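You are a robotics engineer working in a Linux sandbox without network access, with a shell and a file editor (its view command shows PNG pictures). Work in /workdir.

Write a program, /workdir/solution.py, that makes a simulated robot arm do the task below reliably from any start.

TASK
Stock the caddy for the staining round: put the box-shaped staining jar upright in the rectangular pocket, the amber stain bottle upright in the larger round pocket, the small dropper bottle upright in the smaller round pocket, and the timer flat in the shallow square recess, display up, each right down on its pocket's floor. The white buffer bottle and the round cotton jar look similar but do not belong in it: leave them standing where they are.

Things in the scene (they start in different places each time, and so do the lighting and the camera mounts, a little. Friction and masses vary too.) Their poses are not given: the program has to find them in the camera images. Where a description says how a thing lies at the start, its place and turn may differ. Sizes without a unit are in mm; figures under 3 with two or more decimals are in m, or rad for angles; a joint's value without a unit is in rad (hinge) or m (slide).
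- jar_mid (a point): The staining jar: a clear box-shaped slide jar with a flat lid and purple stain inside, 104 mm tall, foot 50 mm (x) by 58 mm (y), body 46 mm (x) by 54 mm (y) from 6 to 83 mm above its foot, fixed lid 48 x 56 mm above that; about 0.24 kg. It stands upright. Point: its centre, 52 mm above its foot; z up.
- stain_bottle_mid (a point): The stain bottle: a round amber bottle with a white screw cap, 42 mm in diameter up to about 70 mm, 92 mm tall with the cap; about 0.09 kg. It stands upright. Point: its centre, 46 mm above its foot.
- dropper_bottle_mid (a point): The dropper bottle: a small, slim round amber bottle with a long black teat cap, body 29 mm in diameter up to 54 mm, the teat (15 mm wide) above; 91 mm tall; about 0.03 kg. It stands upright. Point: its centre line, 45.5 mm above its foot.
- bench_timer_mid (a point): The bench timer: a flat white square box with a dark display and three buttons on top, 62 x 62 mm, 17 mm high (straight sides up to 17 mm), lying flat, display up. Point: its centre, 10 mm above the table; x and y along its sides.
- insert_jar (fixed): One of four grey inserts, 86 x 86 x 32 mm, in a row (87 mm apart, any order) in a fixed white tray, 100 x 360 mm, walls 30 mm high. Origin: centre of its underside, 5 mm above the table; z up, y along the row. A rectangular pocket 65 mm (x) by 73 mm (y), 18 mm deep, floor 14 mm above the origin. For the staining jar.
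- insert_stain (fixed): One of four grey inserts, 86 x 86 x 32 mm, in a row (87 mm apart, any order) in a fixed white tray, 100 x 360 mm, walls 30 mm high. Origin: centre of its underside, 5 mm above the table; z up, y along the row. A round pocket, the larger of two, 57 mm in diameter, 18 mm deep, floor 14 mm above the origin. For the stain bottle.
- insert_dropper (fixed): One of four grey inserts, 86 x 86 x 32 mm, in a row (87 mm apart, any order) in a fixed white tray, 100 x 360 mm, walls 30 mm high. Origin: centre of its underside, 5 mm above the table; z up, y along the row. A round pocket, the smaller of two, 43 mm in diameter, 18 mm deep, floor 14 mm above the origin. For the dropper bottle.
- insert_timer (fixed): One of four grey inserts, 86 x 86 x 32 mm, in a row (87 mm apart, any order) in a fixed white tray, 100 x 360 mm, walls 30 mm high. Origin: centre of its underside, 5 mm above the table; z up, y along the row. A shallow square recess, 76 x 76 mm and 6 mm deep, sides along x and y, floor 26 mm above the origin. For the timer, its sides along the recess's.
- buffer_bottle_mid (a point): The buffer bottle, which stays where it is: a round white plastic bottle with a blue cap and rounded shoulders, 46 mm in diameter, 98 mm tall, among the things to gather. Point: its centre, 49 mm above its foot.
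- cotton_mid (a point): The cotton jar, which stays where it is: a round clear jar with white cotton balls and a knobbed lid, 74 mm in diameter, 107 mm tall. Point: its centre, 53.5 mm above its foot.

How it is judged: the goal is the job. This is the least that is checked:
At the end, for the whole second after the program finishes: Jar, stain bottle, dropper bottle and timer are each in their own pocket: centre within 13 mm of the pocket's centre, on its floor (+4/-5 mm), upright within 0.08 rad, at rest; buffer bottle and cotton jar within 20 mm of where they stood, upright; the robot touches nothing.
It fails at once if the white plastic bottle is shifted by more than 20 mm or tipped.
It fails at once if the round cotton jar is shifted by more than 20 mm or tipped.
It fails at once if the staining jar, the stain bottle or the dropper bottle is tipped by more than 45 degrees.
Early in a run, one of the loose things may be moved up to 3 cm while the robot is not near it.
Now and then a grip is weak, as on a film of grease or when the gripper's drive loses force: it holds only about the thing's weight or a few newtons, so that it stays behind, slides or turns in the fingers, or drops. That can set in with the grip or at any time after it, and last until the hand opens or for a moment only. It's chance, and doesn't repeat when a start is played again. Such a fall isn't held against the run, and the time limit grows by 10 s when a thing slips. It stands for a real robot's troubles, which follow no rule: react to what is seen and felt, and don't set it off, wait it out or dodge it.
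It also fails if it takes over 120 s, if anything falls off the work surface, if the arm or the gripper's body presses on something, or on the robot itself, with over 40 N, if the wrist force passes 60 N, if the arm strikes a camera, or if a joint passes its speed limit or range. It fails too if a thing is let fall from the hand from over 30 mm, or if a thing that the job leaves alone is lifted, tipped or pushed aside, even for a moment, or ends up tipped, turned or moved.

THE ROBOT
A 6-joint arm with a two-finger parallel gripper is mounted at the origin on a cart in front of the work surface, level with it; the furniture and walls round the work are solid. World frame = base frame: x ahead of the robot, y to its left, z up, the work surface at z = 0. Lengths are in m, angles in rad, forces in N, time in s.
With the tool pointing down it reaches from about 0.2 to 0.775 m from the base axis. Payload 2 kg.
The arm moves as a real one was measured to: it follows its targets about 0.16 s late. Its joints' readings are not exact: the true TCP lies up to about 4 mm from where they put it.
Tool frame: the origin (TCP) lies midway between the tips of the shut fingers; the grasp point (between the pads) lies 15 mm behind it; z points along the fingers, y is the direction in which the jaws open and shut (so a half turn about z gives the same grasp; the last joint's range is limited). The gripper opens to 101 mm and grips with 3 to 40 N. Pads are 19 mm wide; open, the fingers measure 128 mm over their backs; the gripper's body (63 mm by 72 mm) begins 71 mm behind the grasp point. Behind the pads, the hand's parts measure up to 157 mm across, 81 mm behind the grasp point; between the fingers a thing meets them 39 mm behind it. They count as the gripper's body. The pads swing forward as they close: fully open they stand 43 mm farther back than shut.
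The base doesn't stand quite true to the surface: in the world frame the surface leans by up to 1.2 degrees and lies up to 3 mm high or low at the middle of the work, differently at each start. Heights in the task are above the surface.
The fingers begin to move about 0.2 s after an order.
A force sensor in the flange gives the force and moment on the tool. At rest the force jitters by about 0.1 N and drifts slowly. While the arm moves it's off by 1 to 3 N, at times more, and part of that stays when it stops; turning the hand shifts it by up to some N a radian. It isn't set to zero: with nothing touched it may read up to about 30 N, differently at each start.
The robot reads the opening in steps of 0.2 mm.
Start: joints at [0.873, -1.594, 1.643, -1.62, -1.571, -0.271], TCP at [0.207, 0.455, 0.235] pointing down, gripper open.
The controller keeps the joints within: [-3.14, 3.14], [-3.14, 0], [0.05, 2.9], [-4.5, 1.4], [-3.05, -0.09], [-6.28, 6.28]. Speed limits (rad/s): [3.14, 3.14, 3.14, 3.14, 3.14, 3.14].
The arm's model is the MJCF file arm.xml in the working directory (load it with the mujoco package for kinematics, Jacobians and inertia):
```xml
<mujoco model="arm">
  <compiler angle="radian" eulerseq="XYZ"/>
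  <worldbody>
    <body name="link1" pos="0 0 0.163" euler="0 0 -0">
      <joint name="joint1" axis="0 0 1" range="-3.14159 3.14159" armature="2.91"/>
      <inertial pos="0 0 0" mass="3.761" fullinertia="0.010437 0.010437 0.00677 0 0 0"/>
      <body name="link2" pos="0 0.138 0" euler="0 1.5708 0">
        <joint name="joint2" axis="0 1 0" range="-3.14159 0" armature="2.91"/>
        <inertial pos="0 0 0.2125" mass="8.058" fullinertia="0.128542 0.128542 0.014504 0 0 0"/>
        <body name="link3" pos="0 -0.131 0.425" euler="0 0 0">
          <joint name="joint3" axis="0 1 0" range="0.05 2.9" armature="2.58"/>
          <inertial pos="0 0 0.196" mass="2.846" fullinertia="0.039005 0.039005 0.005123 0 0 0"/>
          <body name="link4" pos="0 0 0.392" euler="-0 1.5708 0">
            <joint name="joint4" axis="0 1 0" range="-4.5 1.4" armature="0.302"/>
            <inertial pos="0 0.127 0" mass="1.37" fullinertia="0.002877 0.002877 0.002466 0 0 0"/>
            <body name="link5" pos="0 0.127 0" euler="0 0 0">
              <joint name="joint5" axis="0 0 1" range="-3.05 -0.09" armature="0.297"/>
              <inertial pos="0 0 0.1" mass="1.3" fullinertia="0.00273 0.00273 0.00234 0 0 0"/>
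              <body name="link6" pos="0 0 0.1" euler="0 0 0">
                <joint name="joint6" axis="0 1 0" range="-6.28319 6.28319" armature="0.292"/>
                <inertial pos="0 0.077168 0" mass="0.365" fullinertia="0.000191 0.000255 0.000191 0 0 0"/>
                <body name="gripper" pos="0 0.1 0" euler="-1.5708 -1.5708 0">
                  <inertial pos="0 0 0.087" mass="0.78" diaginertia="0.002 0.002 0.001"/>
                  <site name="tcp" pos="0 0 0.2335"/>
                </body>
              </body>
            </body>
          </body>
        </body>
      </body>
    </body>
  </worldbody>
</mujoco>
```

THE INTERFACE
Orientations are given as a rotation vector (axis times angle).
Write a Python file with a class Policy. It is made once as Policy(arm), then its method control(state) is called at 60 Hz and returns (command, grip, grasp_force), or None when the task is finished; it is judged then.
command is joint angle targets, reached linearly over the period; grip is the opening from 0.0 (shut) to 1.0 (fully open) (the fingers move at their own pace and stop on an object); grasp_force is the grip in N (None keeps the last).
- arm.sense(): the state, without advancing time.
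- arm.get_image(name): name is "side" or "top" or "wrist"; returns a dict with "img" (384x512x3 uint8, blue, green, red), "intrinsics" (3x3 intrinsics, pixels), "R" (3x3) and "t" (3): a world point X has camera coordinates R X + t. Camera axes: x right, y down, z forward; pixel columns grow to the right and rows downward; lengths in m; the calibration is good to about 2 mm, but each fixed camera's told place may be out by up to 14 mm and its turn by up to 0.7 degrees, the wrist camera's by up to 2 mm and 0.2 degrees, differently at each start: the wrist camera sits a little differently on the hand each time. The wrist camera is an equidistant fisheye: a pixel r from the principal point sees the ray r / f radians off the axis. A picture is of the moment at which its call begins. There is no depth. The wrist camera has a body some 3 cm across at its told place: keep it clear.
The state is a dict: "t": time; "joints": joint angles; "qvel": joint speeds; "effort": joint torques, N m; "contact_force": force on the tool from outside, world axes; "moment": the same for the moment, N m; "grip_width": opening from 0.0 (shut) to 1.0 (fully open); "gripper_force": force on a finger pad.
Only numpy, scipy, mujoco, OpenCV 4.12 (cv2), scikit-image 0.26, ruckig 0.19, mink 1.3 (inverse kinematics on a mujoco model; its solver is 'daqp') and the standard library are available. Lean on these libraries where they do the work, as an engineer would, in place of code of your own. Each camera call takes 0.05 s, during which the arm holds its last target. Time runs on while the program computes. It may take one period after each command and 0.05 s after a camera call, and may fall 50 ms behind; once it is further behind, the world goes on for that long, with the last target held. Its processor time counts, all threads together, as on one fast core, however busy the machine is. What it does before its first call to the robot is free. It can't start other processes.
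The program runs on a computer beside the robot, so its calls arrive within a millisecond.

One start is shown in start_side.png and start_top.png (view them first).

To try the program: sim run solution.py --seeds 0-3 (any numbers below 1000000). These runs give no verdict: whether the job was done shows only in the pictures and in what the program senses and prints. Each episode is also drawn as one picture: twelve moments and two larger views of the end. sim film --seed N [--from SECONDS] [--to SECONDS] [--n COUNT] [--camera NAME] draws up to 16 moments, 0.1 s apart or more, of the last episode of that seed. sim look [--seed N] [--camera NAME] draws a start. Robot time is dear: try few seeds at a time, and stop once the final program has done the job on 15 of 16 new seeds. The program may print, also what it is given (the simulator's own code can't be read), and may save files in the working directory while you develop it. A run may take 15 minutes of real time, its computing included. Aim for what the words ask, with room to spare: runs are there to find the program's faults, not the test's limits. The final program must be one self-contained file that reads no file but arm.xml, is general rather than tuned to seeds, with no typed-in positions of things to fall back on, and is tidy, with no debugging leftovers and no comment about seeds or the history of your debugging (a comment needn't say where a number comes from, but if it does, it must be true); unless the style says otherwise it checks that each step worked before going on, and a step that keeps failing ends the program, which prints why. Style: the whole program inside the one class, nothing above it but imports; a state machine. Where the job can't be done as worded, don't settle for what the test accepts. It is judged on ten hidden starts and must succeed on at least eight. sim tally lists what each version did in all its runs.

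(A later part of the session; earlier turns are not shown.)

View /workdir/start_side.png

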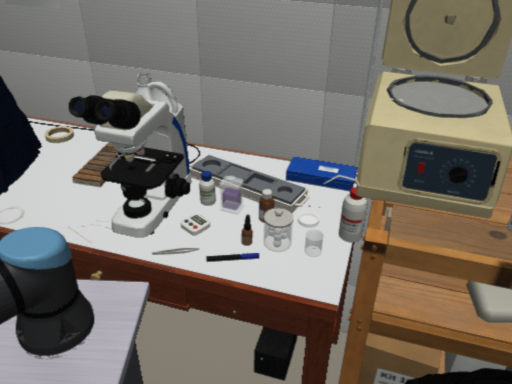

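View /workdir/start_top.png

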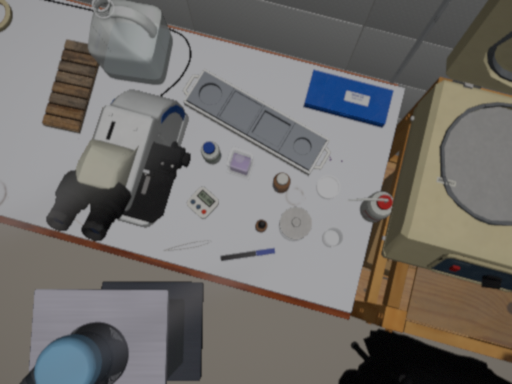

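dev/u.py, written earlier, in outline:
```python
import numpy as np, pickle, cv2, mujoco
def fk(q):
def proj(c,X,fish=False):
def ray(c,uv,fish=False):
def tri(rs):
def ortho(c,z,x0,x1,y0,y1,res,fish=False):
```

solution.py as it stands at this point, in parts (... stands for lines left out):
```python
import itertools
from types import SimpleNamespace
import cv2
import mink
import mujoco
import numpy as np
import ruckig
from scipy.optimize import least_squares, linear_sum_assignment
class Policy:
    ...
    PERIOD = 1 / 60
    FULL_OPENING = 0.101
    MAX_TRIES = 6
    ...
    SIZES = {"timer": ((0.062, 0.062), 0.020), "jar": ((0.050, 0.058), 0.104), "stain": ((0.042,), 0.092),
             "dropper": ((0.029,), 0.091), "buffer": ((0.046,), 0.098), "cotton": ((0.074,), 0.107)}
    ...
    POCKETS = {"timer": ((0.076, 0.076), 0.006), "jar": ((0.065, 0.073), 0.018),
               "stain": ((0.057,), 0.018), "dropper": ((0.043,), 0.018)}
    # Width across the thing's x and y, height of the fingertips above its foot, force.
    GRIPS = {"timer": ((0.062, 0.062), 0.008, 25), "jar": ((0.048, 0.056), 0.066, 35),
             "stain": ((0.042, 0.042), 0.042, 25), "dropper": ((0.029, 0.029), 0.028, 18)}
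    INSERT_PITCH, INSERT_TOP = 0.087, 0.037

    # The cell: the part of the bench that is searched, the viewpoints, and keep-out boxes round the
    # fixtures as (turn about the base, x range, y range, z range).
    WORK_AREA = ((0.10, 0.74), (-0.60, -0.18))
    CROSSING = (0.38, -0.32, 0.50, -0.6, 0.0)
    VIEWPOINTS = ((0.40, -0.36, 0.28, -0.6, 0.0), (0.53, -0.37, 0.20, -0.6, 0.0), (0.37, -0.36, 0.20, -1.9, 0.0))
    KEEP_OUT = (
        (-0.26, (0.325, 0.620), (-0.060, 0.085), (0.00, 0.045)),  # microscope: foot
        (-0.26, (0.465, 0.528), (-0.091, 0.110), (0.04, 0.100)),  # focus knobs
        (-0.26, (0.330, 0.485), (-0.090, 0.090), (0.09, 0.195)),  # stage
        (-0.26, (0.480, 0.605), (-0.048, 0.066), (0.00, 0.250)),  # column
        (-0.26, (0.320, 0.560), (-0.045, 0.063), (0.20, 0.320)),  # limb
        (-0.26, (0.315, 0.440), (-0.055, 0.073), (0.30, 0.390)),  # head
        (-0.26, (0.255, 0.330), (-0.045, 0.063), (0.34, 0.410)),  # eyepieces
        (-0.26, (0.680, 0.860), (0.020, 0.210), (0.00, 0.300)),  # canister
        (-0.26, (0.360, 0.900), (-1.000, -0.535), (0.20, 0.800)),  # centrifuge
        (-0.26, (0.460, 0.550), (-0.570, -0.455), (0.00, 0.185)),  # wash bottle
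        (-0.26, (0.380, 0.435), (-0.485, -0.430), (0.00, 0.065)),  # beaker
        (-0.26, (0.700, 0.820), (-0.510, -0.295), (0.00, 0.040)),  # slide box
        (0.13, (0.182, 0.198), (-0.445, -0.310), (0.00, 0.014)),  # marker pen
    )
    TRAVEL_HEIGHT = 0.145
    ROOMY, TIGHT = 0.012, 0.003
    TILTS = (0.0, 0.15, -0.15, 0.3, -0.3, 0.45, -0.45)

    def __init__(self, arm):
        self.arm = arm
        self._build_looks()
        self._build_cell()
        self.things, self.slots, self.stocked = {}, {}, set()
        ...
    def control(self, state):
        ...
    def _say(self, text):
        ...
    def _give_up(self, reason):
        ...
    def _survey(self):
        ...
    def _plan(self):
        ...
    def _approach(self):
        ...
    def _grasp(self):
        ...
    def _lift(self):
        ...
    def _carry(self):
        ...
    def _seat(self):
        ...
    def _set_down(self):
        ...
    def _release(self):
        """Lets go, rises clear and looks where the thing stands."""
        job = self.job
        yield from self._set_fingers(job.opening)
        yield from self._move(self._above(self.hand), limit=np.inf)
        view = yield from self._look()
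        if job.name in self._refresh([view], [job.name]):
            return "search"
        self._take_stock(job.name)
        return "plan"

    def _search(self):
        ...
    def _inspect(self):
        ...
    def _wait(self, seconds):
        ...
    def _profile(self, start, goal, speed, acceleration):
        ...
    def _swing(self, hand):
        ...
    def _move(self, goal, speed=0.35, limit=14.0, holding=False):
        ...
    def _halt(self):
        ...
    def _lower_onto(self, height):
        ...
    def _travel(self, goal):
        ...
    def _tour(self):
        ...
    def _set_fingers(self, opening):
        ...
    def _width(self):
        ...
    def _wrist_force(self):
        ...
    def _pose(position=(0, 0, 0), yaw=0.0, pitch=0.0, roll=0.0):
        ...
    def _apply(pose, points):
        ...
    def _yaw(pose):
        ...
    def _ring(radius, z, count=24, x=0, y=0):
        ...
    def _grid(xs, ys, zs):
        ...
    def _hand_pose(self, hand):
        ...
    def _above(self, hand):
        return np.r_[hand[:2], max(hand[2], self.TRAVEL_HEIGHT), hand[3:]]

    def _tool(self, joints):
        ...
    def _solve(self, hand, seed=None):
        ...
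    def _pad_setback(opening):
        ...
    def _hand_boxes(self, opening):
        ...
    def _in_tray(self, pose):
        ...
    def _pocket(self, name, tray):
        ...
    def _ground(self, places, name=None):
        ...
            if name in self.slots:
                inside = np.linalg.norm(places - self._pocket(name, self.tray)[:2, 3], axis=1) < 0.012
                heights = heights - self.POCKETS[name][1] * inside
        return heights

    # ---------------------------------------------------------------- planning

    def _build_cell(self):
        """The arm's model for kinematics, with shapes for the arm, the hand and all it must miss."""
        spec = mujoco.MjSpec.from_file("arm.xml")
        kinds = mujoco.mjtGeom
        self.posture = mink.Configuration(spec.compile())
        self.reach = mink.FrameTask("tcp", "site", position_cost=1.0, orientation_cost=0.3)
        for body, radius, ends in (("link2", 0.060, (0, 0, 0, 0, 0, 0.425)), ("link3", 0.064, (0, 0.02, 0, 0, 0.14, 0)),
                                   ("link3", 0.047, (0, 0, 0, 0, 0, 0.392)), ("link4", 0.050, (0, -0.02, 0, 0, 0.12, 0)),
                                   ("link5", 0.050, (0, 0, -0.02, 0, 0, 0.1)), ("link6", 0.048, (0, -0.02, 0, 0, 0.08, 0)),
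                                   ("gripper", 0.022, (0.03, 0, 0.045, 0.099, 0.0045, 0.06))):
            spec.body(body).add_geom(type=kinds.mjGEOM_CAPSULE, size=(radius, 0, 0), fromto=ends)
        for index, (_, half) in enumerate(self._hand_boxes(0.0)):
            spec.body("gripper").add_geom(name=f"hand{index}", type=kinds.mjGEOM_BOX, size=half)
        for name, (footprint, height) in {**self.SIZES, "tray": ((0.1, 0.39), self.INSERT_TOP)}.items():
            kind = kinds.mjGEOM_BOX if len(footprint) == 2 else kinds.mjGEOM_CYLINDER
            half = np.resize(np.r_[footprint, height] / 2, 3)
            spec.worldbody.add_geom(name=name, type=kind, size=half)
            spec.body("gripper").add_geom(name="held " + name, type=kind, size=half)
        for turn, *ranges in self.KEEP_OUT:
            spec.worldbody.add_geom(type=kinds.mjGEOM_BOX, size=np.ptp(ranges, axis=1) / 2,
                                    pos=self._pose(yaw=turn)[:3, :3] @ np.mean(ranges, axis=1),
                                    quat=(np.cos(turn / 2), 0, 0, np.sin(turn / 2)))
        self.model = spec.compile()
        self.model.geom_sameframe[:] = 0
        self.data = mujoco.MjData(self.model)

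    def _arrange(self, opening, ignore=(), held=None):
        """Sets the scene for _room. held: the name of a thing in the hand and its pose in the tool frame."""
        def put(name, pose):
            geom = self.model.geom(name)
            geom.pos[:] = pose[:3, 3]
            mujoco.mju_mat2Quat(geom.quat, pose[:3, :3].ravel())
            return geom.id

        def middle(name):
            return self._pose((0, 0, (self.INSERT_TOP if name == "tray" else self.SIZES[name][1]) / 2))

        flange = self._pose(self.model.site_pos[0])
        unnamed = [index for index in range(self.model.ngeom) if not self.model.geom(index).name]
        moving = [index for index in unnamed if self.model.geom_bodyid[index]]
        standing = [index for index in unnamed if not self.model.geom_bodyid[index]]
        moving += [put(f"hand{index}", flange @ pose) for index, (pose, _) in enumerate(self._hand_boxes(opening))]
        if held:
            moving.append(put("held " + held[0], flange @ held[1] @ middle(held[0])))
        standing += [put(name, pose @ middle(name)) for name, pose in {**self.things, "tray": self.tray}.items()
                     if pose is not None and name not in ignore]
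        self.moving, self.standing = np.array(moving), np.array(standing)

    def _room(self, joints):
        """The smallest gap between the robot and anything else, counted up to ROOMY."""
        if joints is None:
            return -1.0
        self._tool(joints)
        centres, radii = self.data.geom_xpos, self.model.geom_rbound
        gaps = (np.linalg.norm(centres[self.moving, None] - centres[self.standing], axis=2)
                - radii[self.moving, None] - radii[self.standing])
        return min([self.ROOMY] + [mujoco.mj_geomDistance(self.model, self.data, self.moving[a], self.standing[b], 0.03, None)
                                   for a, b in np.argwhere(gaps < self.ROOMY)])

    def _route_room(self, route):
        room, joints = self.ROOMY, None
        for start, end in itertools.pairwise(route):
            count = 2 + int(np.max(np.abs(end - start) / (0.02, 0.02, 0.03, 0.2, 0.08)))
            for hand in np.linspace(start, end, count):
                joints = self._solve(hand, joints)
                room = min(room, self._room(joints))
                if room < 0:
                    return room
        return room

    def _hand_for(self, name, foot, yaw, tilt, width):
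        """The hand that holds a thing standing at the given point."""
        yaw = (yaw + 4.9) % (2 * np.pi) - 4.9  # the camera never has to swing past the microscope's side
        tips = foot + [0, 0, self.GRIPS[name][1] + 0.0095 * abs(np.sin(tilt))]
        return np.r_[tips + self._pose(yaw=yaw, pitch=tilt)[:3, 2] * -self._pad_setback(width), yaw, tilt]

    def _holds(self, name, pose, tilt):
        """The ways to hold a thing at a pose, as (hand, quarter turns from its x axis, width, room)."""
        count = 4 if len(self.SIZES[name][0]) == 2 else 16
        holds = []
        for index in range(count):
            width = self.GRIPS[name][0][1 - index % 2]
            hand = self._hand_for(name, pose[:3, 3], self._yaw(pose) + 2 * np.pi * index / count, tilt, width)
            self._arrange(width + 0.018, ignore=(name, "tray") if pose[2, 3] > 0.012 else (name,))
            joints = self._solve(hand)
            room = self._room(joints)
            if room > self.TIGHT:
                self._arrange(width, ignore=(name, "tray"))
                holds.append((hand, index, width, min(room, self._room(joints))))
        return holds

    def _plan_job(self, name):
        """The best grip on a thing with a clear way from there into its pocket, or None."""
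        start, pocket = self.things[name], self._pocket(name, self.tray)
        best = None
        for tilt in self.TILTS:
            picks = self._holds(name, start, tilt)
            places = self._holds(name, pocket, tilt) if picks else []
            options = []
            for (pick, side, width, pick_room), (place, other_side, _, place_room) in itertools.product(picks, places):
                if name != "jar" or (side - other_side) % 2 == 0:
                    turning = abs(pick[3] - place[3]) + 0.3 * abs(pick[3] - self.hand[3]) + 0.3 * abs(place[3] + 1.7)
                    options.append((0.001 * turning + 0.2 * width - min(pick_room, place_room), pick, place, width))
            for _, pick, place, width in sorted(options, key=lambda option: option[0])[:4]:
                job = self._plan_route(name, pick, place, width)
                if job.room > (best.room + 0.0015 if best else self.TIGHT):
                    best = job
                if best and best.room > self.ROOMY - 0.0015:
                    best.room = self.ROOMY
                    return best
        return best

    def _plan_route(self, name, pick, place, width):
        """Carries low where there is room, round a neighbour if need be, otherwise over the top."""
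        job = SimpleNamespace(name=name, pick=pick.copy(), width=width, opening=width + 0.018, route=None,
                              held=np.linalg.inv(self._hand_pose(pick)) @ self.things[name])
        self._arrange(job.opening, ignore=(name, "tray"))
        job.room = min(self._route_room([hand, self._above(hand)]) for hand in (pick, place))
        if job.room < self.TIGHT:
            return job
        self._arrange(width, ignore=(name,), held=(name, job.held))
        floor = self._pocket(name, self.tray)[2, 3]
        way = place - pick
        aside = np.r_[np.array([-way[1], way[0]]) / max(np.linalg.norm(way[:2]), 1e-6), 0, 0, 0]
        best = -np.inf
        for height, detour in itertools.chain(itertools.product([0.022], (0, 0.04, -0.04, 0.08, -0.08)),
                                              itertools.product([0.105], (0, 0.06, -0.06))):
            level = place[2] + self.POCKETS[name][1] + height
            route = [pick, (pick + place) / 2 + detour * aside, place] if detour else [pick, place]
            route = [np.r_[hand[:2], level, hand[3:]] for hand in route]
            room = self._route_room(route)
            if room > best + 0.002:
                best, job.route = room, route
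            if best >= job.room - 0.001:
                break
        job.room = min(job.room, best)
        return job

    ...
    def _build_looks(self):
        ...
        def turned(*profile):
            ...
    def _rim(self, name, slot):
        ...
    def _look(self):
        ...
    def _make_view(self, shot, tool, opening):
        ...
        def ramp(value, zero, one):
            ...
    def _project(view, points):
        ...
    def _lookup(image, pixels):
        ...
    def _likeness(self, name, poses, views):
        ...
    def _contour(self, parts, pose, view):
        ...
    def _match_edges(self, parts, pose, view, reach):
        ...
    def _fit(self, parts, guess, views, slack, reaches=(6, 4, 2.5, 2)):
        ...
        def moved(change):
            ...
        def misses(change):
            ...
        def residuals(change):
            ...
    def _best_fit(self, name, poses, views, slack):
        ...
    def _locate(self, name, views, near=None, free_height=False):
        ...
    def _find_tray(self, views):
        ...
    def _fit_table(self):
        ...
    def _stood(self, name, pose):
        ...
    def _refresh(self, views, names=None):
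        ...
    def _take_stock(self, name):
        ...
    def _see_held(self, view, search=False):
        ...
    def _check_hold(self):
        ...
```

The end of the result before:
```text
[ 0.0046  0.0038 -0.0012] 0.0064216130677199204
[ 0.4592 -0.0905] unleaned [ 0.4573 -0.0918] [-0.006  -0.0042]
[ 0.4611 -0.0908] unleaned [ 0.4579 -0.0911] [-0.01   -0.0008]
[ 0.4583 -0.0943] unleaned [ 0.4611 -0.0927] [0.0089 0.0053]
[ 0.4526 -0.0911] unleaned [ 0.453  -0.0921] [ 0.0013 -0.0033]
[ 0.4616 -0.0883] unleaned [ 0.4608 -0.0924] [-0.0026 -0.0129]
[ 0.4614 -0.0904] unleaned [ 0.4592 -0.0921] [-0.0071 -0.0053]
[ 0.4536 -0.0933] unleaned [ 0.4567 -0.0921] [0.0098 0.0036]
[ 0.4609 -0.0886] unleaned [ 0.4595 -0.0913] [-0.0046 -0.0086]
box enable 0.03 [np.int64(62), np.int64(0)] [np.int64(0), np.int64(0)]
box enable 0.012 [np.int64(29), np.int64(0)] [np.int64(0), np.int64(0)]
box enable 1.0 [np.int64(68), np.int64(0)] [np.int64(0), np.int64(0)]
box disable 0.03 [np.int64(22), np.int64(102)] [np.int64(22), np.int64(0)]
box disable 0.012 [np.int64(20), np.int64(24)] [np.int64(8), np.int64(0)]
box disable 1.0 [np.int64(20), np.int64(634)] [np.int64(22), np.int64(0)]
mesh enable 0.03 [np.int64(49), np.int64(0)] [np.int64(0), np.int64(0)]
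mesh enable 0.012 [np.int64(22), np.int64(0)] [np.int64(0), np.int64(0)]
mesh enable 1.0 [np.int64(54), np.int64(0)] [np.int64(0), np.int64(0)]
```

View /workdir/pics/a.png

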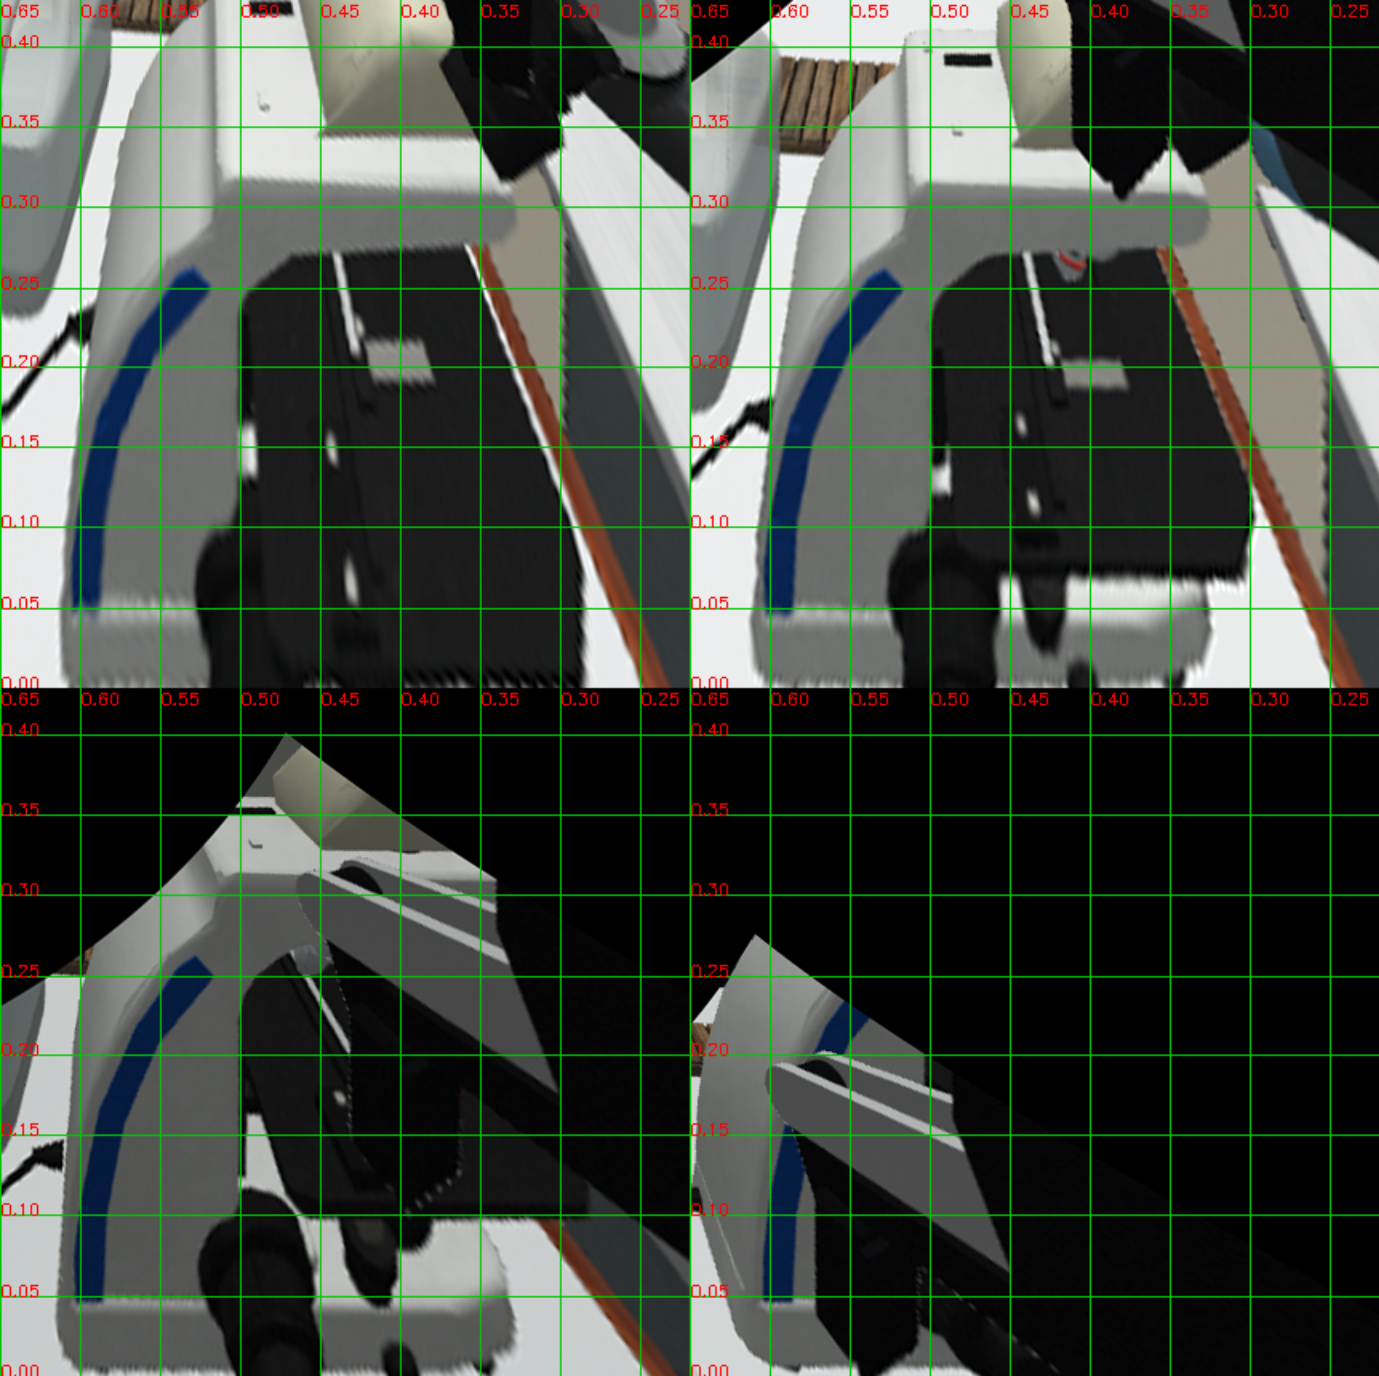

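```bash
cd /workdir/dev; cat > a.py <<'E'
from u import *
import itertools
for tol in (1e-6,1e-9,1e-4):
  for eps in (0,.003):
    m=mujoco.MjModel.from_xml_string(f'<mujoco><option ccd_tolerance="{tol}"/><worldbody><geom type="box" size=".025 .029 .052" euler="{eps*57} {eps*40} 0"/><body><freejoint/><geom type="box" size=".01 .007 .016"/></body></worldbody></mujoco>'); d=mujoco.MjData(m)
    g=np.random.default_rng(0); U=np.array([p for p in itertools.product(*[np.linspace(-1,1,15)]*3)])*[.01,.007,.016]; bad=np.zeros(3,int)
    for i in range(3000):
        d.qpos[:3]=g.uniform(-.07,.07,3); a,b=g.uniform(0,6),g.choice([0,.15,.3]); d.qpos[3:]=[np.cos(a)*np.cos(b/2),-np.sin(a)*np.sin(b/2),np.cos(a)*np.sin(b/2),np.sin(a)*np.cos(b/2)]; mujoco.mj_kinematics(m,d)
        X=U@d.xmat[1].reshape(3,3).T+d.xpos[1]
        t=np.linalg.norm(np.maximum(np.abs(X)-[.025,.029,.052],0),axis=1).min()
        r=mujoco.mj_geomDistance(m,d,1,0,.03,None); r2=mujoco.mj_geomDistance(m,d,0,1,.03,None)
        bad+=[abs(max(x,0)-min(t,.03))>.002 for x in (r,r2,max(r,r2))]
    print(tol,eps,bad)
E
python a.py
```

```text
1e-06 0 [99 99 99]
1e-06 0.003 [110 110 110]
1e-09 0 [99 99 99]
1e-09 0.003 [110 110 110]
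0.0001 0 [99 99 99]
0.0001 0.003 [110 110 110]
```

```bash
cd /workdir/dev; cat > a.py <<'E'
from u import *
import itertools
m=mujoco.MjModel.from_xml_string(f'<mujoco><worldbody><geom type="box" size=".025 .029 .052"/><body><freejoint/><geom type="box" size=".01 .007 .016"/></body></worldbody></mujoco>'); d=mujoco.MjData(m)
g=np.random.default_rng(0); U=np.array([p for p in itertools.product(*[np.linspace(-1,1,15)]*3)])*[.01,.007,.016]; n=0;ok=0;ok2=0;z=0
for i in range(6000):
    d.qpos[:3]=g.uniform(-.07,.07,3); a,b=g.uniform(0,6),g.choice([0,.15,.3]); d.qpos[3:]=[np.cos(a)*np.cos(b/2),-np.sin(a)*np.sin(b/2),np.cos(a)*np.sin(b/2),np.sin(a)*np.cos(b/2)]; mujoco.mj_kinematics(m,d)
    X=U@d.xmat[1].reshape(3,3).T+d.xpos[1]
    t=np.linalg.norm(np.maximum(np.abs(X)-[.025,.029,.052],0),axis=1).min(); ft=np.zeros(6)
    r=mujoco.mj_geomDistance(m,d,1,0,.03,ft)
    if t==0 and r==0: z+=1
    if abs(max(r,0)-min(t,.03))>.002:
        n+=1; ok+=abs(np.linalg.norm(ft[:3]-ft[3:])-t)<.002
        rs=[]
        for k in range(3):
            d.geom_xpos[1,k]+=1e-5; rs.append(mujoco.mj_geomDistance(m,d,1,0,.03,None))
        ok2+=abs(max(rs)-t)<.002
        if n<6: print(r,t,np.linalg.norm(ft[:3]-ft[3:]),rs)
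print(n,ok,ok2,z)
E
python a.py
```

```text
0.0 0.01057340637539011 0.019197074304832456 [0.010556101912983937, 0.010546330762934725, 0.010546330762934724]
0.0 0.0068021595871475375 0.007618067327374139 [0.0068021595871475375, 0.0067921595871475345, 0.0]
0.0 0.0025640933195394365 0.027393915088066823 [0.0, 0.0025740933195394396, 0.0025740933195394396]
0.0 0.0068235536549582365 0.015865801452123605 [0.006818373636342851, 0.006828026434857295, 0.006830638614184913]
0.0 0.003911514724330385 0.021165681174834205 [0.0, 0.003901514724330382, 0.003901514724330382]
192 26 191 0
```

```bash
cd /workdir; python - <<'E'
s=open('solution.py').read()
a=s.index("    # The cell: the part"); b=s.index("    TRAVEL_HEIGHT")
s=s[:a]+'''    # The cell: the part of the bench that is searched, the viewpoints, and keep-out zones round the
    # fixtures. The zones are in mm in the bench's axes: x from its front to its back, z above its top.
    WORK_AREA = ((0.10, 0.74), (-0.60, -0.18))
    CROSSING = (0.38, -0.32, 0.50, -0.6, 0.0)
    VIEWPOINTS = ((0.40, -0.36, 0.28, -0.6, 0.0), (0.53, -0.37, 0.20, -0.6, 0.0), (0.37, -0.36, 0.20, -1.9, 0.0))
    BENCH_YAW = -0.26
    KEEP_OUT_PRISMS = (  # y range, outline in x and z
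        ((-56, 76), ((325, 0), (325, 42), (615, 42), (615, 0))),  # microscope: foot
        ((-90, 110), ((465, 35), (465, 92), (528, 92), (528, 35))),  # focus knobs
        ((-88, 90), ((330, 135), (330, 175), (440, 192), (485, 192), (485, 85), (430, 85))),  # stage
        ((-45, 63), ((325, 265), (325, 310), (515, 310), (575, 232), (603, 160), (614, 40), (500, 40))),  # limb
        ((-34, 52), ((335, 305), (335, 378), (365, 386), (440, 365), (455, 305))),  # head
        ((20, 210), ((680, 0), (680, 300), (860, 300), (860, 0))),  # canister
        ((-1000, -535), ((360, 200), (360, 800), (900, 800), (900, 200))),  # centrifuge
        ((-570, -455), ((460, 0), (460, 185), (550, 185), (550, 0))),  # wash bottle
        ((-485, -430), ((380, 0), (380, 65), (435, 65), (435, 0))),  # beaker
        ((-510, -295), ((700, 0), (700, 40), (820, 40), (820, 0))),  # slide box
    )
    KEEP_OUT_RODS = (  # radius, ends
        (20, (272, -23, 373, 320, -23, 345)), (20, (272, 42, 373, 320, 42, 345)),  # eyepieces
        (33, (322, -23, 340, 345, -23, 326)), (33, (322, 42, 340, 345, 42, 326)),  # their housings
        (7, (295, -218, 6, 343, -332, 6)),  # marker pen
    )
'''+s[b:]
a=s.index("    def _build_cell"); b=s.index("    def _route_room")
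s=s[:a]+'''    def _build_cell(self):
        """The arm's model for kinematics, with shapes for the arm, the hand and all it must miss."""
        spec = mujoco.MjSpec.from_file("arm.xml")
        kinds = mujoco.mjtGeom
        self.posture = mink.Configuration(spec.compile())
        self.reach = mink.FrameTask("tcp", "site", position_cost=1.0, orientation_cost=0.3)
        for body, radius, ends in (("link2", 0.050, (0, 0, 0, 0, 0, 0.4)), ("link2", 0.060, (0, 0, 0.38, 0, 0, 0.425)),
                                   ("link3", 0.060, (0, 0.02, 0, 0, 0.14, 0)), ("link3", 0.040, (0, 0, 0, 0, 0, 0.392)),
                                   ("link4", 0.042, (0, -0.02, 0, 0, 0.12, 0)), ("link5", 0.042, (0, 0, -0.02, 0, 0, 0.1)),
                                   ("link6", 0.042, (0, -0.02, 0, 0, 0.08, 0)),
                                   ("gripper", 0.020, (0.03, 0, 0.045, 0.099, 0.0045, 0.06))):  # the camera
            spec.body(body).add_geom(type=kinds.mjGEOM_CAPSULE, size=(radius, 0, 0), fromto=ends)
        for index, (_, half) in enumerate(self._hand_boxes(0.0)):
            spec.body("gripper").add_geom(name=f"hand{index}", type=kinds.mjGEOM_BOX, size=half)
        for name, (footprint, height) in {**self.SIZES, "tray": ((0.1, 0.39), self.INSERT_TOP)}.items():
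            kind = kinds.mjGEOM_BOX if len(footprint) == 2 else kinds.mjGEOM_CYLINDER
            half = np.resize(np.r_[footprint, height] / 2, 3)
            spec.worldbody.add_geom(name=name, type=kind, size=half)
            spec.body("gripper").add_geom(name="held " + name, type=kind, size=half)
        bench = spec.worldbody.add_body(name="bench", mocap=True)
        for index, (sides, outline) in enumerate(self.KEEP_OUT_PRISMS):
            spec.add_mesh(name=f"prism{index}", uservert=np.ravel([(x, y, z) for x, z in outline for y in sides]) / 1000)
            bench.add_geom(type=kinds.mjGEOM_MESH, meshname=f"prism{index}")
        for radius, ends in self.KEEP_OUT_RODS:
            bench.add_geom(type=kinds.mjGEOM_CAPSULE, size=(radius / 1000, 0, 0), fromto=np.array(ends) / 1000)
        self.model = spec.compile()
        self.model.geom_sameframe[:] = 0
        self.data = mujoco.MjData(self.model)
        self.fixtures = list(np.flatnonzero(self.model.geom_bodyid == self.model.body("bench").id))
        self.links = [index for index in range(self.model.ngeom)
                      if not self.model.geom(index).name and index not in self.fixtures]

    def _arrange(self, opening, ignore=(), held=None):
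        """Sets the scene for _room. held: the name of a thing in the hand and its pose in the tool frame."""
        def put(name, pose):
            geom = self.model.geom(name)
            geom.pos[:] = pose[:3, 3]
            mujoco.mju_mat2Quat(geom.quat, pose[:3, :3].ravel())
            return geom.id

        def middle(name):
            return self._pose((0, 0, (self.INSERT_TOP if name == "tray" else self.SIZES[name][1]) / 2))

        bench = self._pose(pitch=-self.table[1], roll=self.table[2]) @ self._pose(yaw=self.BENCH_YAW)
        self.data.mocap_pos[0] = 0, 0, self.table[0]
        mujoco.mju_mat2Quat(self.data.mocap_quat[0], bench[:3, :3].ravel())
        flange = self._pose(self.model.site_pos[0])
        moving = [put(f"hand{index}", flange @ pose) for index, (pose, _) in enumerate(self._hand_boxes(opening))]
        if held:
            moving.append(put("held " + held[0], flange @ held[1] @ middle(held[0])))
        standing = [put(name, pose @ middle(name)) for name, pose in {**self.things, "tray": self.tray}.items()
                    if pose is not None and name not in ignore]
        self.moving, self.standing = np.array(self.links + moving), np.array(self.fixtures + standing)

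    def _room(self, joints):
        """The smallest gap between the robot and anything else, up to ROOMY. The arm's gaps count half."""
        if joints is None:
            return -1.0
        self._tool(joints)
        centres, radii = self.data.geom_xpos, self.model.geom_rbound
        bounds = (np.linalg.norm(centres[self.moving, None] - centres[self.standing], axis=2)
                  - radii[self.moving, None] - radii[self.standing])
        return min([self.ROOMY] + [self._gap(self.moving[a], self.standing[b]) * (0.5 if a < len(self.links) else 1)
                                   for a, b in np.argwhere(bounds < 2 * self.ROOMY)])

    def _gap(self, first, second):
        """mj_geomDistance now and then gives exactly 0 for two boxes that are apart; a nudge cures it."""
        for axis in (0, 1, 2, 0, 1, 2):
            gap = mujoco.mj_geomDistance(self.model, self.data, first, second, 2 * self.ROOMY, None)
            if gap != 0:
                break
            self.data.geom_xpos[first, axis] += 1e-5
        return gap

'''+s[b:]
s=s.replace("        floor = self._pocket(name, self.tray)[2, 3]\n","")
s=s.replace("TILTS = (0.0, 0.15, -0.15, 0.3, -0.3, 0.45, -0.45)","TILTS = (0.0, 0.1, -0.1, 0.2, -0.2, 0.3, -0.3, 0.42, -0.42)")
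open('solution.py','w').write(s)
E
cd dev; cat > t6.py <<'E'
from u import *
import glob,time,sys,os,copy,io,contextlib
os.chdir('/workdir'); sys.path.insert(0,'/workdir')
import solution
g=np.random.default_rng(1)
def run(P):
    P.hand=np.array(P.VIEWPOINTS[2]); P.stocked=set(); P.tries=dict.fromkeys(P.POCKETS,0); out=[]; t=time.process_time()
    while len(P.stocked)<4:
        gen=P._plan()
        try:
            with contextlib.redirect_stdout(io.StringIO()):
                while 1: next(gen)
        except StopIteration as e: r=e.value
        if r=='end': out.append('FAIL '+str([(n,P.things[n][:2,3].round(3),round(P._yaw(P.things[n]),2),int(P.slots[n])) for n in P.POCKETS if n not in P.stocked])+str(P.things['buffer'][:2,3])); break
        j=P.job; out.append('%s %d t%.1f h%d'%(j.name,j.room*1000+.5,j.pick[4],(j.route[0][2]-j.pick[2])*1000))
        P.things[j.name]=P._pocket(j.name,P.tray); P.stocked.add(j.name); P.hand=P._above(j.route[-1])
    print(' | '.join(out),'%.1fs'%(time.process_time()-t))
for f in sorted(glob.glob('data/c2_*')):
    P=solution.Policy(None); P.sensed={'t':0}
    o,l=pickle.load(open(f,'rb'))
    V=[P._make_view(d['wrist'],P._tool(d['st']['joints']),.101) for d in o[2:]]
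    P._find_tray(V); P.things={n:P._locate(n,V,free_height=True) for n in P.SIZES}; P._fit_table()
    th=copy.deepcopy(P.things); print(f); run(P)
    for k in range(5):
        P.things=copy.deepcopy(th); P.slots=dict(zip(P.POCKETS,g.permutation(4))); run(P)
E
OMP_NUM_THREADS=1 python t6.py; python - <<'E'
from u import *
o,l=pickle.load(open('../data/c1_0.pkl','rb'))
a=-0.26; Rm=np.array([[np.cos(a),-np.sin(a),0],[np.sin(a),np.cos(a),0],[0,0,1]])
for uv,z in (((1283,192),.011),((1398,520),.011)):
    O,d=ray(o[12]['wrist'],np.array(uv)/3.5,True); print('pen',Rm.T@(O+d*(z-O[2])/d[2]))
E
```

```text
data/c2_010f91.pkl
timer 12 t0.1 h140 | jar 12 t0.0 h140 | dropper 12 t0.1 h141 | stain 12 t0.1 h58 0.3s
timer 12 t0.1 h141 | jar 12 t0.0 h140 | dropper 12 t0.1 h58 | stain 12 t0.0 h57 0.2s
timer 12 t0.0 h139 | jar 12 t0.0 h58 | dropper 12 t0.1 h59 | stain 12 t0.0 h57 0.1s
timer 12 t0.0 h139 | jar 12 t0.0 h58 | dropper 12 t0.1 h58 | stain 12 t0.0 h58 0.1s
timer 12 t0.0 h140 | jar 12 t0.0 h139 | dropper 12 t0.1 h59 | stain 12 t0.0 h58 0.1s
timer 12 t0.1 h140 | jar 12 t0.0 h58 | dropper 12 t0.1 h58 | stain 12 t0.0 h57 0.2s
data/c2_160b83.pkl
timer 12 t0.1 h140 | stain 12 t0.1 h58 | jar 12 t0.0 h139 | dropper 12 t0.1 h139 0.3s
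timer 12 t0.1 h140 | stain 12 t0.0 h57 | dropper 12 t0.1 h56 | jar 8 t0.0 h56 0.8s
stain 12 t0.1 h57 | dropper 12 t0.1 h56 | timer 9 t0.0 h139 | jar 8 t0.0 h56 2.0s
timer 12 t0.1 h140 | jar 12 t0.0 h139 | dropper 12 t0.1 h57 | stain 10 t0.0 h57 3.2s
timer 12 t0.1 h140 | stain 12 t0.0 h57 | dropper 12 t0.1 h56 | jar 8 t0.0 h56 0.8s
stain 12 t0.1 h58 | jar 12 t0.0 h56 | dropper 12 t0.1 h56 | timer 9 t0.0 h139 1.8s
data/c2_4b6db0.pkl
timer 12 t0.1 h60 | jar 12 t0.0 h145 | stain 12 t0.1 h60 | dropper 12 t0.2 h58 0.4s
timer 12 t-0.1 h144 | jar 12 t0.0 h61 | stain 12 t0.1 h60 | dropper 12 t0.2 h58 0.4s
timer 12 t0.1 h60 | jar 12 t0.1 h59 | stain 12 t0.0 h145 | dropper 12 t0.2 h59 0.3s
timer 12 t-0.1 h144 | jar 12 t0.1 h60 | stain 12 t0.0 h144 | dropper 12 t0.2 h58 0.4s
jar 12 t0.0 h61 | timer 12 t0.2 h58 | stain 12 t0.0 h145 | dropper 12 t0.2 h59 0.5s
jar 12 t0.0 h62 | timer 12 t0.2 h58 | stain 12 t0.1 h60 | dropper 12 t0.2 h60 0.6s
data/c2_6414d4.pkl
timer 12 t0.0 h142 | jar 12 t0.0 h59 | dropper 12 t0.1 h59 | stain 12 t0.2 h60 0.3s
timer 12 t0.1 h142 | jar 12 t0.0 h142 | dropper 12 t0.1 h59 | stain 12 t0.2 h142 0.4s
timer 12 t0.1 h142 | jar 12 t0.0 h141 | dropper 12 t0.1 h59 | stain 12 t0.2 h142 0.3s
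timer 12 t0.1 h143 | jar 12 t0.0 h59 | dropper 12 t0.0 h59 | stain 12 t0.2 h142 0.3s
timer 12 t0.1 h143 | jar 12 t0.0 h59 | dropper 12 t0.0 h59 | stain 12 t0.2 h142 0.3s
timer 12 t0.0 h142 | jar 12 t0.0 h59 | dropper 12 t0.0 h59 | stain 12 t0.2 h60 0.2s
data/c2_714827.pkl
dropper 12 t0.0 h59 | stain 12 t0.1 h59 | jar 12 t0.0 h141 | timer 3 t0.2 h59 0.5s
dropper 12 t0.2 h60 | stain 12 t0.0 h57 | jar 12 t0.1 h60 | timer 10 t0.2 h141 1.5s
dropper 12 t0.1 h60 | stain 12 t0.0 h58 | timer 12 t0.0 h140 | jar 12 t0.1 h61 0.4s
dropper 12 t0.0 h58 | stain 12 t0.0 h58 | timer 12 t-0.2 h142 | jar 12 t0.1 h60 0.4s
dropper 12 t0.0 h59 | stain 12 t0.1 h59 | timer 12 t0.0 h140 | jar 12 t0.1 h61 0.3s
dropper 12 t0.0 h58 | stain 12 t0.0 h58 | timer 12 t-0.2 h142 | jar 12 t0.1 h60 0.4s
data/c2_93493e.pkl
timer 12 t0.2 h60 | stain 12 t0.0 h56 | dropper 12 t0.0 h58 | jar 12 t0.0 h57 0.2s
timer 12 t0.2 h58 | stain 12 t0.1 h57 | dropper 12 t0.0 h140 | jar 12 t0.1 h58 0.2s
timer 12 t0.2 h59 | stain 12 t0.1 h58 | dropper 12 t0.0 h58 | jar 12 t0.0 h139 0.2s
timer 12 t0.2 h58 | stain 12 t0.0 h139 | dropper 12 t0.1 h58 | jar 12 t0.1 h58 0.2s
timer 12 t0.2 h59 | stain 12 t0.0 h56 | dropper 12 t0.1 h59 | jar 12 t0.0 h57 0.2s
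timer 12 t0.2 h59 | stain 12 t0.0 h56 | dropper 12 t0.0 h58 | jar 12 t0.1 h58 0.2s
data/c2_b3604e.pkl
timer 12 t0.1 h60 | dropper 12 t0.0 h144 | stain 12 t0.0 h144 | jar 10 t0.2 h59 0.3s
timer 12 t0.0 h62 | dropper 12 t0.0 h60 | stain 12 t0.1 h60 | jar 12 t0.2 h60 0.2s
timer 12 t0.1 h60 | dropper 12 t0.0 h144 | stain 12 t0.0 h144 | jar 10 t0.2 h59 0.3s
timer 12 t0.0 h61 | dropper 12 t0.1 h59 | stain 12 t0.1 h61 | jar 12 t0.2 h145 0.3s
timer 12 t0.2 h59 | dropper 12 t0.0 h61 | stain 12 t0.1 h61 | jar 12 t0.2 h144 0.3s
timer 12 t0.0 h61 | dropper 12 t0.1 h59 | stain 12 t0.0 h145 | jar 12 t0.2 h60 0.2s
data/c2_bf7ff5.pkl
dropper 12 t0.1 h58 | stain 12 t0.1 h58 | jar 12 t0.1 h142 | timer 10 t0.0 h140 1.9s
dropper 12 t0.1 h59 | stain 12 t0.1 h58 | timer 10 t0.0 h140 | jar 10 t0.1 h59 2.0s
timer 12 t0.1 h141 | dropper 12 t0.1 h141 | stain 12 t0.0 h140 | jar 10 t0.1 h60 0.4s
timer 12 t0.1 h141 | dropper 12 t0.1 h141 | stain 12 t0.1 h58 | jar 12 t0.1 h141 0.3s
timer 12 t0.1 h141 | dropper 12 t0.1 h142 | stain 12 t0.0 h140 | jar 12 t0.1 h141 0.3s
dropper 12 t0.1 h58 | stain 12 t0.1 h58 | jar 12 t0.1 h142 | timer 10 t0.0 h140 1.9s
pen [ 0.3426 -0.3377  0.011 ]
pen [ 0.2902 -0.2171  0.011 ]
```

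```bash
cd /workdir; python - <<'E'
s=open('solution.py').read()
s=s.replace("(7, (295, -218, 6, 343, -332, 6))","(7, (291, -219, 6, 342, -336, 6))")
s=s.replace("    TRAVEL_HEIGHT = 0.145\n","    TRAVEL_HEIGHT = 0.145\n    PICK_PLAY, RELEASE_PLAY = 0.016, 0.010\n")
s=s.replace('''    def _holds(self, name, pose, tilt):''','''    def _holds(self, name, pose, tilt, play):''')
s=s.replace("self._arrange(width + 0.018, ignore=(name, \"tray\") if pose[2, 3] > 0.012 else (name,))","self._arrange(width + play, ignore=(name, \"tray\") if pose[2, 3] > 0.012 else (name,))")
s=s.replace("self._holds(name, start, tilt)","self._holds(name, start, tilt, self.PICK_PLAY)").replace("self._holds(name, pocket, tilt)","self._holds(name, pocket, tilt, self.RELEASE_PLAY)")
s=s.replace("opening=width + 0.018,","opening=width + self.PICK_PLAY,")
s=s.replace('''        self._arrange(job.opening, ignore=(name, "tray"))
        job.room = min(self._route_room([hand, self._above(hand)]) for hand in (pick, place))
''','''        job.room = self.ROOMY
        for hand, play in ((pick, self.PICK_PLAY), (place, self.RELEASE_PLAY)):
            self._arrange(width + play, ignore=(name, "tray"))
            job.room = min(job.room, self._route_room([hand, self._above(hand)]))
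''')
s=s.replace('''                if name != "jar" or (side - other_side) % 2 == 0:''','''                better = best is None or min(pick_room, place_room) > best.room + 0.0015
                if better and (name != "jar" or (side - other_side) % 2 == 0):''')
s=s.replace("yield from self._set_fingers(job.opening)\n        yield from self._move(self._above(self.hand)","yield from self._set_fingers(job.width + self.RELEASE_PLAY)\n        yield from self._move(self._above(self.hand)")
open('solution.py','w').write(s)
E
cat > dev/wrap.py <<'E'

import os, pickle
_Base = Policy
class Policy(_Base):
    def __init__(s, arm):
        super().__init__(arm); s.tag=os.urandom(2).hex(); s.log=[]; s.pics=[]; s.notes=[]
        print('tag',s.tag); s.f=open(f'/workdir/data/r_{s.tag}.pkl','wb')
    def _dump(s,*a): pickle.dump(a,s.f); s.f.flush()
    def _make_view(s, shot, tool, opening):
        s._dump('pic',s.sensed['t'],s.state,shot,tool,opening,dict(s.things),s.job and dict(vars(s.job)),s.tray,dict(s.slots),s.table)
        return super()._make_view(shot,tool,opening)
    def _see_held(s,*a,**k):
        h=super()._see_held(*a,**k)
        if h is not None: print('        held',s.state,np.round(1000*(h-s.job.held)[:3,3],1),np.round(cv2.Rodrigues(h[:3,:3]@s.job.held[:3,:3].T)[0].ravel(),3))
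        return h
    def control(s, st):
        r=super().control(st)
        s._dump('st',st,s.state,None if s.hand is None else s.hand.copy(),s.opening,s.job and s.job.name)
        return r
E
cat > dev/go.sh <<'E'
cd /workdir; cat solution.py dev/wrap.py > dev/logged.py; sim run dev/logged.py --seeds $1
E
bash dev/go.sh 0-1
```

```text
seed 0: stopped at 2.58 s: the program stopped with an error, or used up its computing time (2.58 s)
  peaks (forces smoothed over 0.04 s; joint_speed as a share of its limit): {'wrist_N': 2.3, 'joint_speed': 0.57}
  printed:
    Traceback (most recent call last):
      File "/workdir/dev/logged.py", line 910, in control
        r=super().control(st)
      File "/workdir/dev/logged.py", line 85, in control
        next(self.step)
        ~~~~^^^^^^^^^^^
      File "/workdir/dev/logged.py", line 108, in _survey
        views = yield from self._tour()
                ^^^^^^^^^^^^^^^^^^^^^^^
      File "/workdir/dev/logged.py", line 349, in _tour
        yield from self._travel(np.array(viewpoint))
      File "/workdir/dev/logged.py", line 340, in _travel
        if (yield from self._move(waypoint)):
            ^^^^^^^^^^^^^^^^^^^^^^^^^^^^^^^
      File "/workdir/dev/logged.py", line 301, in _move
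        for hand in itertools.chain(path, itertools.repeat(np.array(goal), 6)):
                    ~~~~~~~~~~~~~~~^^^^^^^^^^^^^^^^^^^^^^^^^^^^^^^^^^^^^^^^^^^
      File "/workdir/dev/logged.py", line 287, in _profile
        ruckig.Ruckig(len(start)).calculate(request, path)
        ~~~~~~~~~~~~~~~~~~~~~~~~~~~~~~~~~~~^^^^^^^^^^^^^^^
    ruckig.RuckigError: 
    [ruckig] error in step 1, dof: 0 input: 
    inp.synchronization = Synchronization.Phase
    inp.current_position = [0.38, -0.32, 0.5, -0.6, 0]
    inp.current_velocity = [0, 0, 0, 0, 0]
    inp.current_acceleration = [0, 0, 0, 0, 0]
    inp.target_position = [0.4, -0.36, 0.28, -0.6, 0]
    inp.target_velocity = [0, 0, 0, 0, 0]
    inp.target_acceleration = [0, 0, 0, 0, 0]
    inp.max_velocity = [0.35, 0.35, 0.35, 1.8, 0.9]
    inp.max_acceleration = [1, 1, 1, 5, 3]
    inp.max_jerk = [10, 10, 10, 50, 30]
    inp.max_position = [inf, inf, inf, inf, inf]
    inp.min_position = [-inf, -inf, -inf, -inf, -inf]
    
    tag f1c3
seed 1: stopped at 2.58 s: the program stopped with an error, or used up its computing time (2.58 s)
  peaks (forces smoothed over 0.04 s; joint_speed as a share of its limit): {'wrist_N': 2.29, 'joint_speed': 0.57}
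  printed:
    Traceback (most recent call last):
      File "/workdir/dev/logged.py", line 910, in control
        r=super().control(st)
      File "/workdir/dev/logged.py", line 85, in control
        next(self.step)
        ~~~~^^^^^^^^^^^
      File "/workdir/dev/logged.py", line 108, in _survey
        views = yield from self._tour()
                ^^^^^^^^^^^^^^^^^^^^^^^
      File "/workdir/dev/logged.py", line 349, in _tour
        yield from self._travel(np.array(viewpoint))
      File "/workdir/dev/logged.py", line 340, in _travel
        if (yield from self._move(waypoint)):
            ^^^^^^^^^^^^^^^^^^^^^^^^^^^^^^^
      File "/workdir/dev/logged.py", line 301, in _move
        for hand in itertools.chain(path, itertools.repeat(np.array(goal), 6)):
                    ~~~~~~~~~~~~~~~^^^^^^^^^^^^^^^^^^^^^^^^^^^^^^^^^^^^^^^^^^^
      File "/workdir/dev/logged.py", line 287, in _profile
        ruckig.Ruckig(len(start)).calculate(request, path)
        ~~~~~~~~~~~~~~~~~~~~~~~~~~~~~~~~~~~^^^^^^^^^^^^^^^
    ruckig.RuckigError: 
    [ruckig] error in step 1, dof: 0 input: 
    inp.synchronization = Synchronization.Phase
    inp.current_position = [0.38, -0.32, 0.5, -0.6, 0]
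    inp.current_velocity = [0, 0, 0, 0, 0]
    inp.current_acceleration = [0, 0, 0, 0, 0]
    inp.target_position = [0.4, -0.36, 0.28, -0.6, 0]
    inp.target_velocity = [0, 0, 0, 0, 0]
    inp.target_acceleration = [0, 0, 0, 0, 0]
    inp.max_velocity = [0.35, 0.35, 0.35, 1.8, 0.9]
    inp.max_acceleration = [1, 1, 1, 5, 3]
    inp.max_jerk = [10, 10, 10, 50, 30]
    inp.max_position = [inf, inf, inf, inf, inf]
    inp.min_position = [-inf, -inf, -inf, -inf, -inf]
    
    tag 2f62
seed 0 drawn, picture: /workdir/pics/film_21_0.png
seed 1 drawn, picture: /workdir/pics/film_21_1.png
2 run
```

```bash
cd /workdir; cat > dev/a.py <<'E'
import ruckig,numpy as np
g=np.random.default_rng(0)
def t(d,v,a,j):
    r,p=ruckig.InputParameter(1),ruckig.Trajectory(1)
    r.current_position=[0];r.target_position=[d];r.max_velocity=[v];r.max_acceleration=[a];r.max_jerk=[j]
    try: ruckig.Ruckig(1).calculate(r,p); return p.duration
    except Exception as e: return None
print(t(.02,.35,1,10),t(.0200001,.35,1,10),t(.4-.38,.35,1,10),t(1,.35/.02,1/.02,10/.02))
for jf in (10,9.7):
  for norm in (0,1):
    bad=0
    for i in range(100000):
        d=10**g.uniform(-5,0) if i%2 else round(g.uniform(.001,.5),3); v=g.choice([.35,.15,.22,.012,.05])
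        bad+=(t(1,v/d,1/d,jf/d) if norm else t(d,v,1,jf)) is None
    print(jf,norm,bad)
E
python dev/a.py
```

```text
Traceback (most recent call last):
  File "/workdir/dev/a.py", line 1, in <module>
    import ruckig,numpy as np
ImportError: libstdc++.so.6: cannot open shared object file: No such file or directory
```

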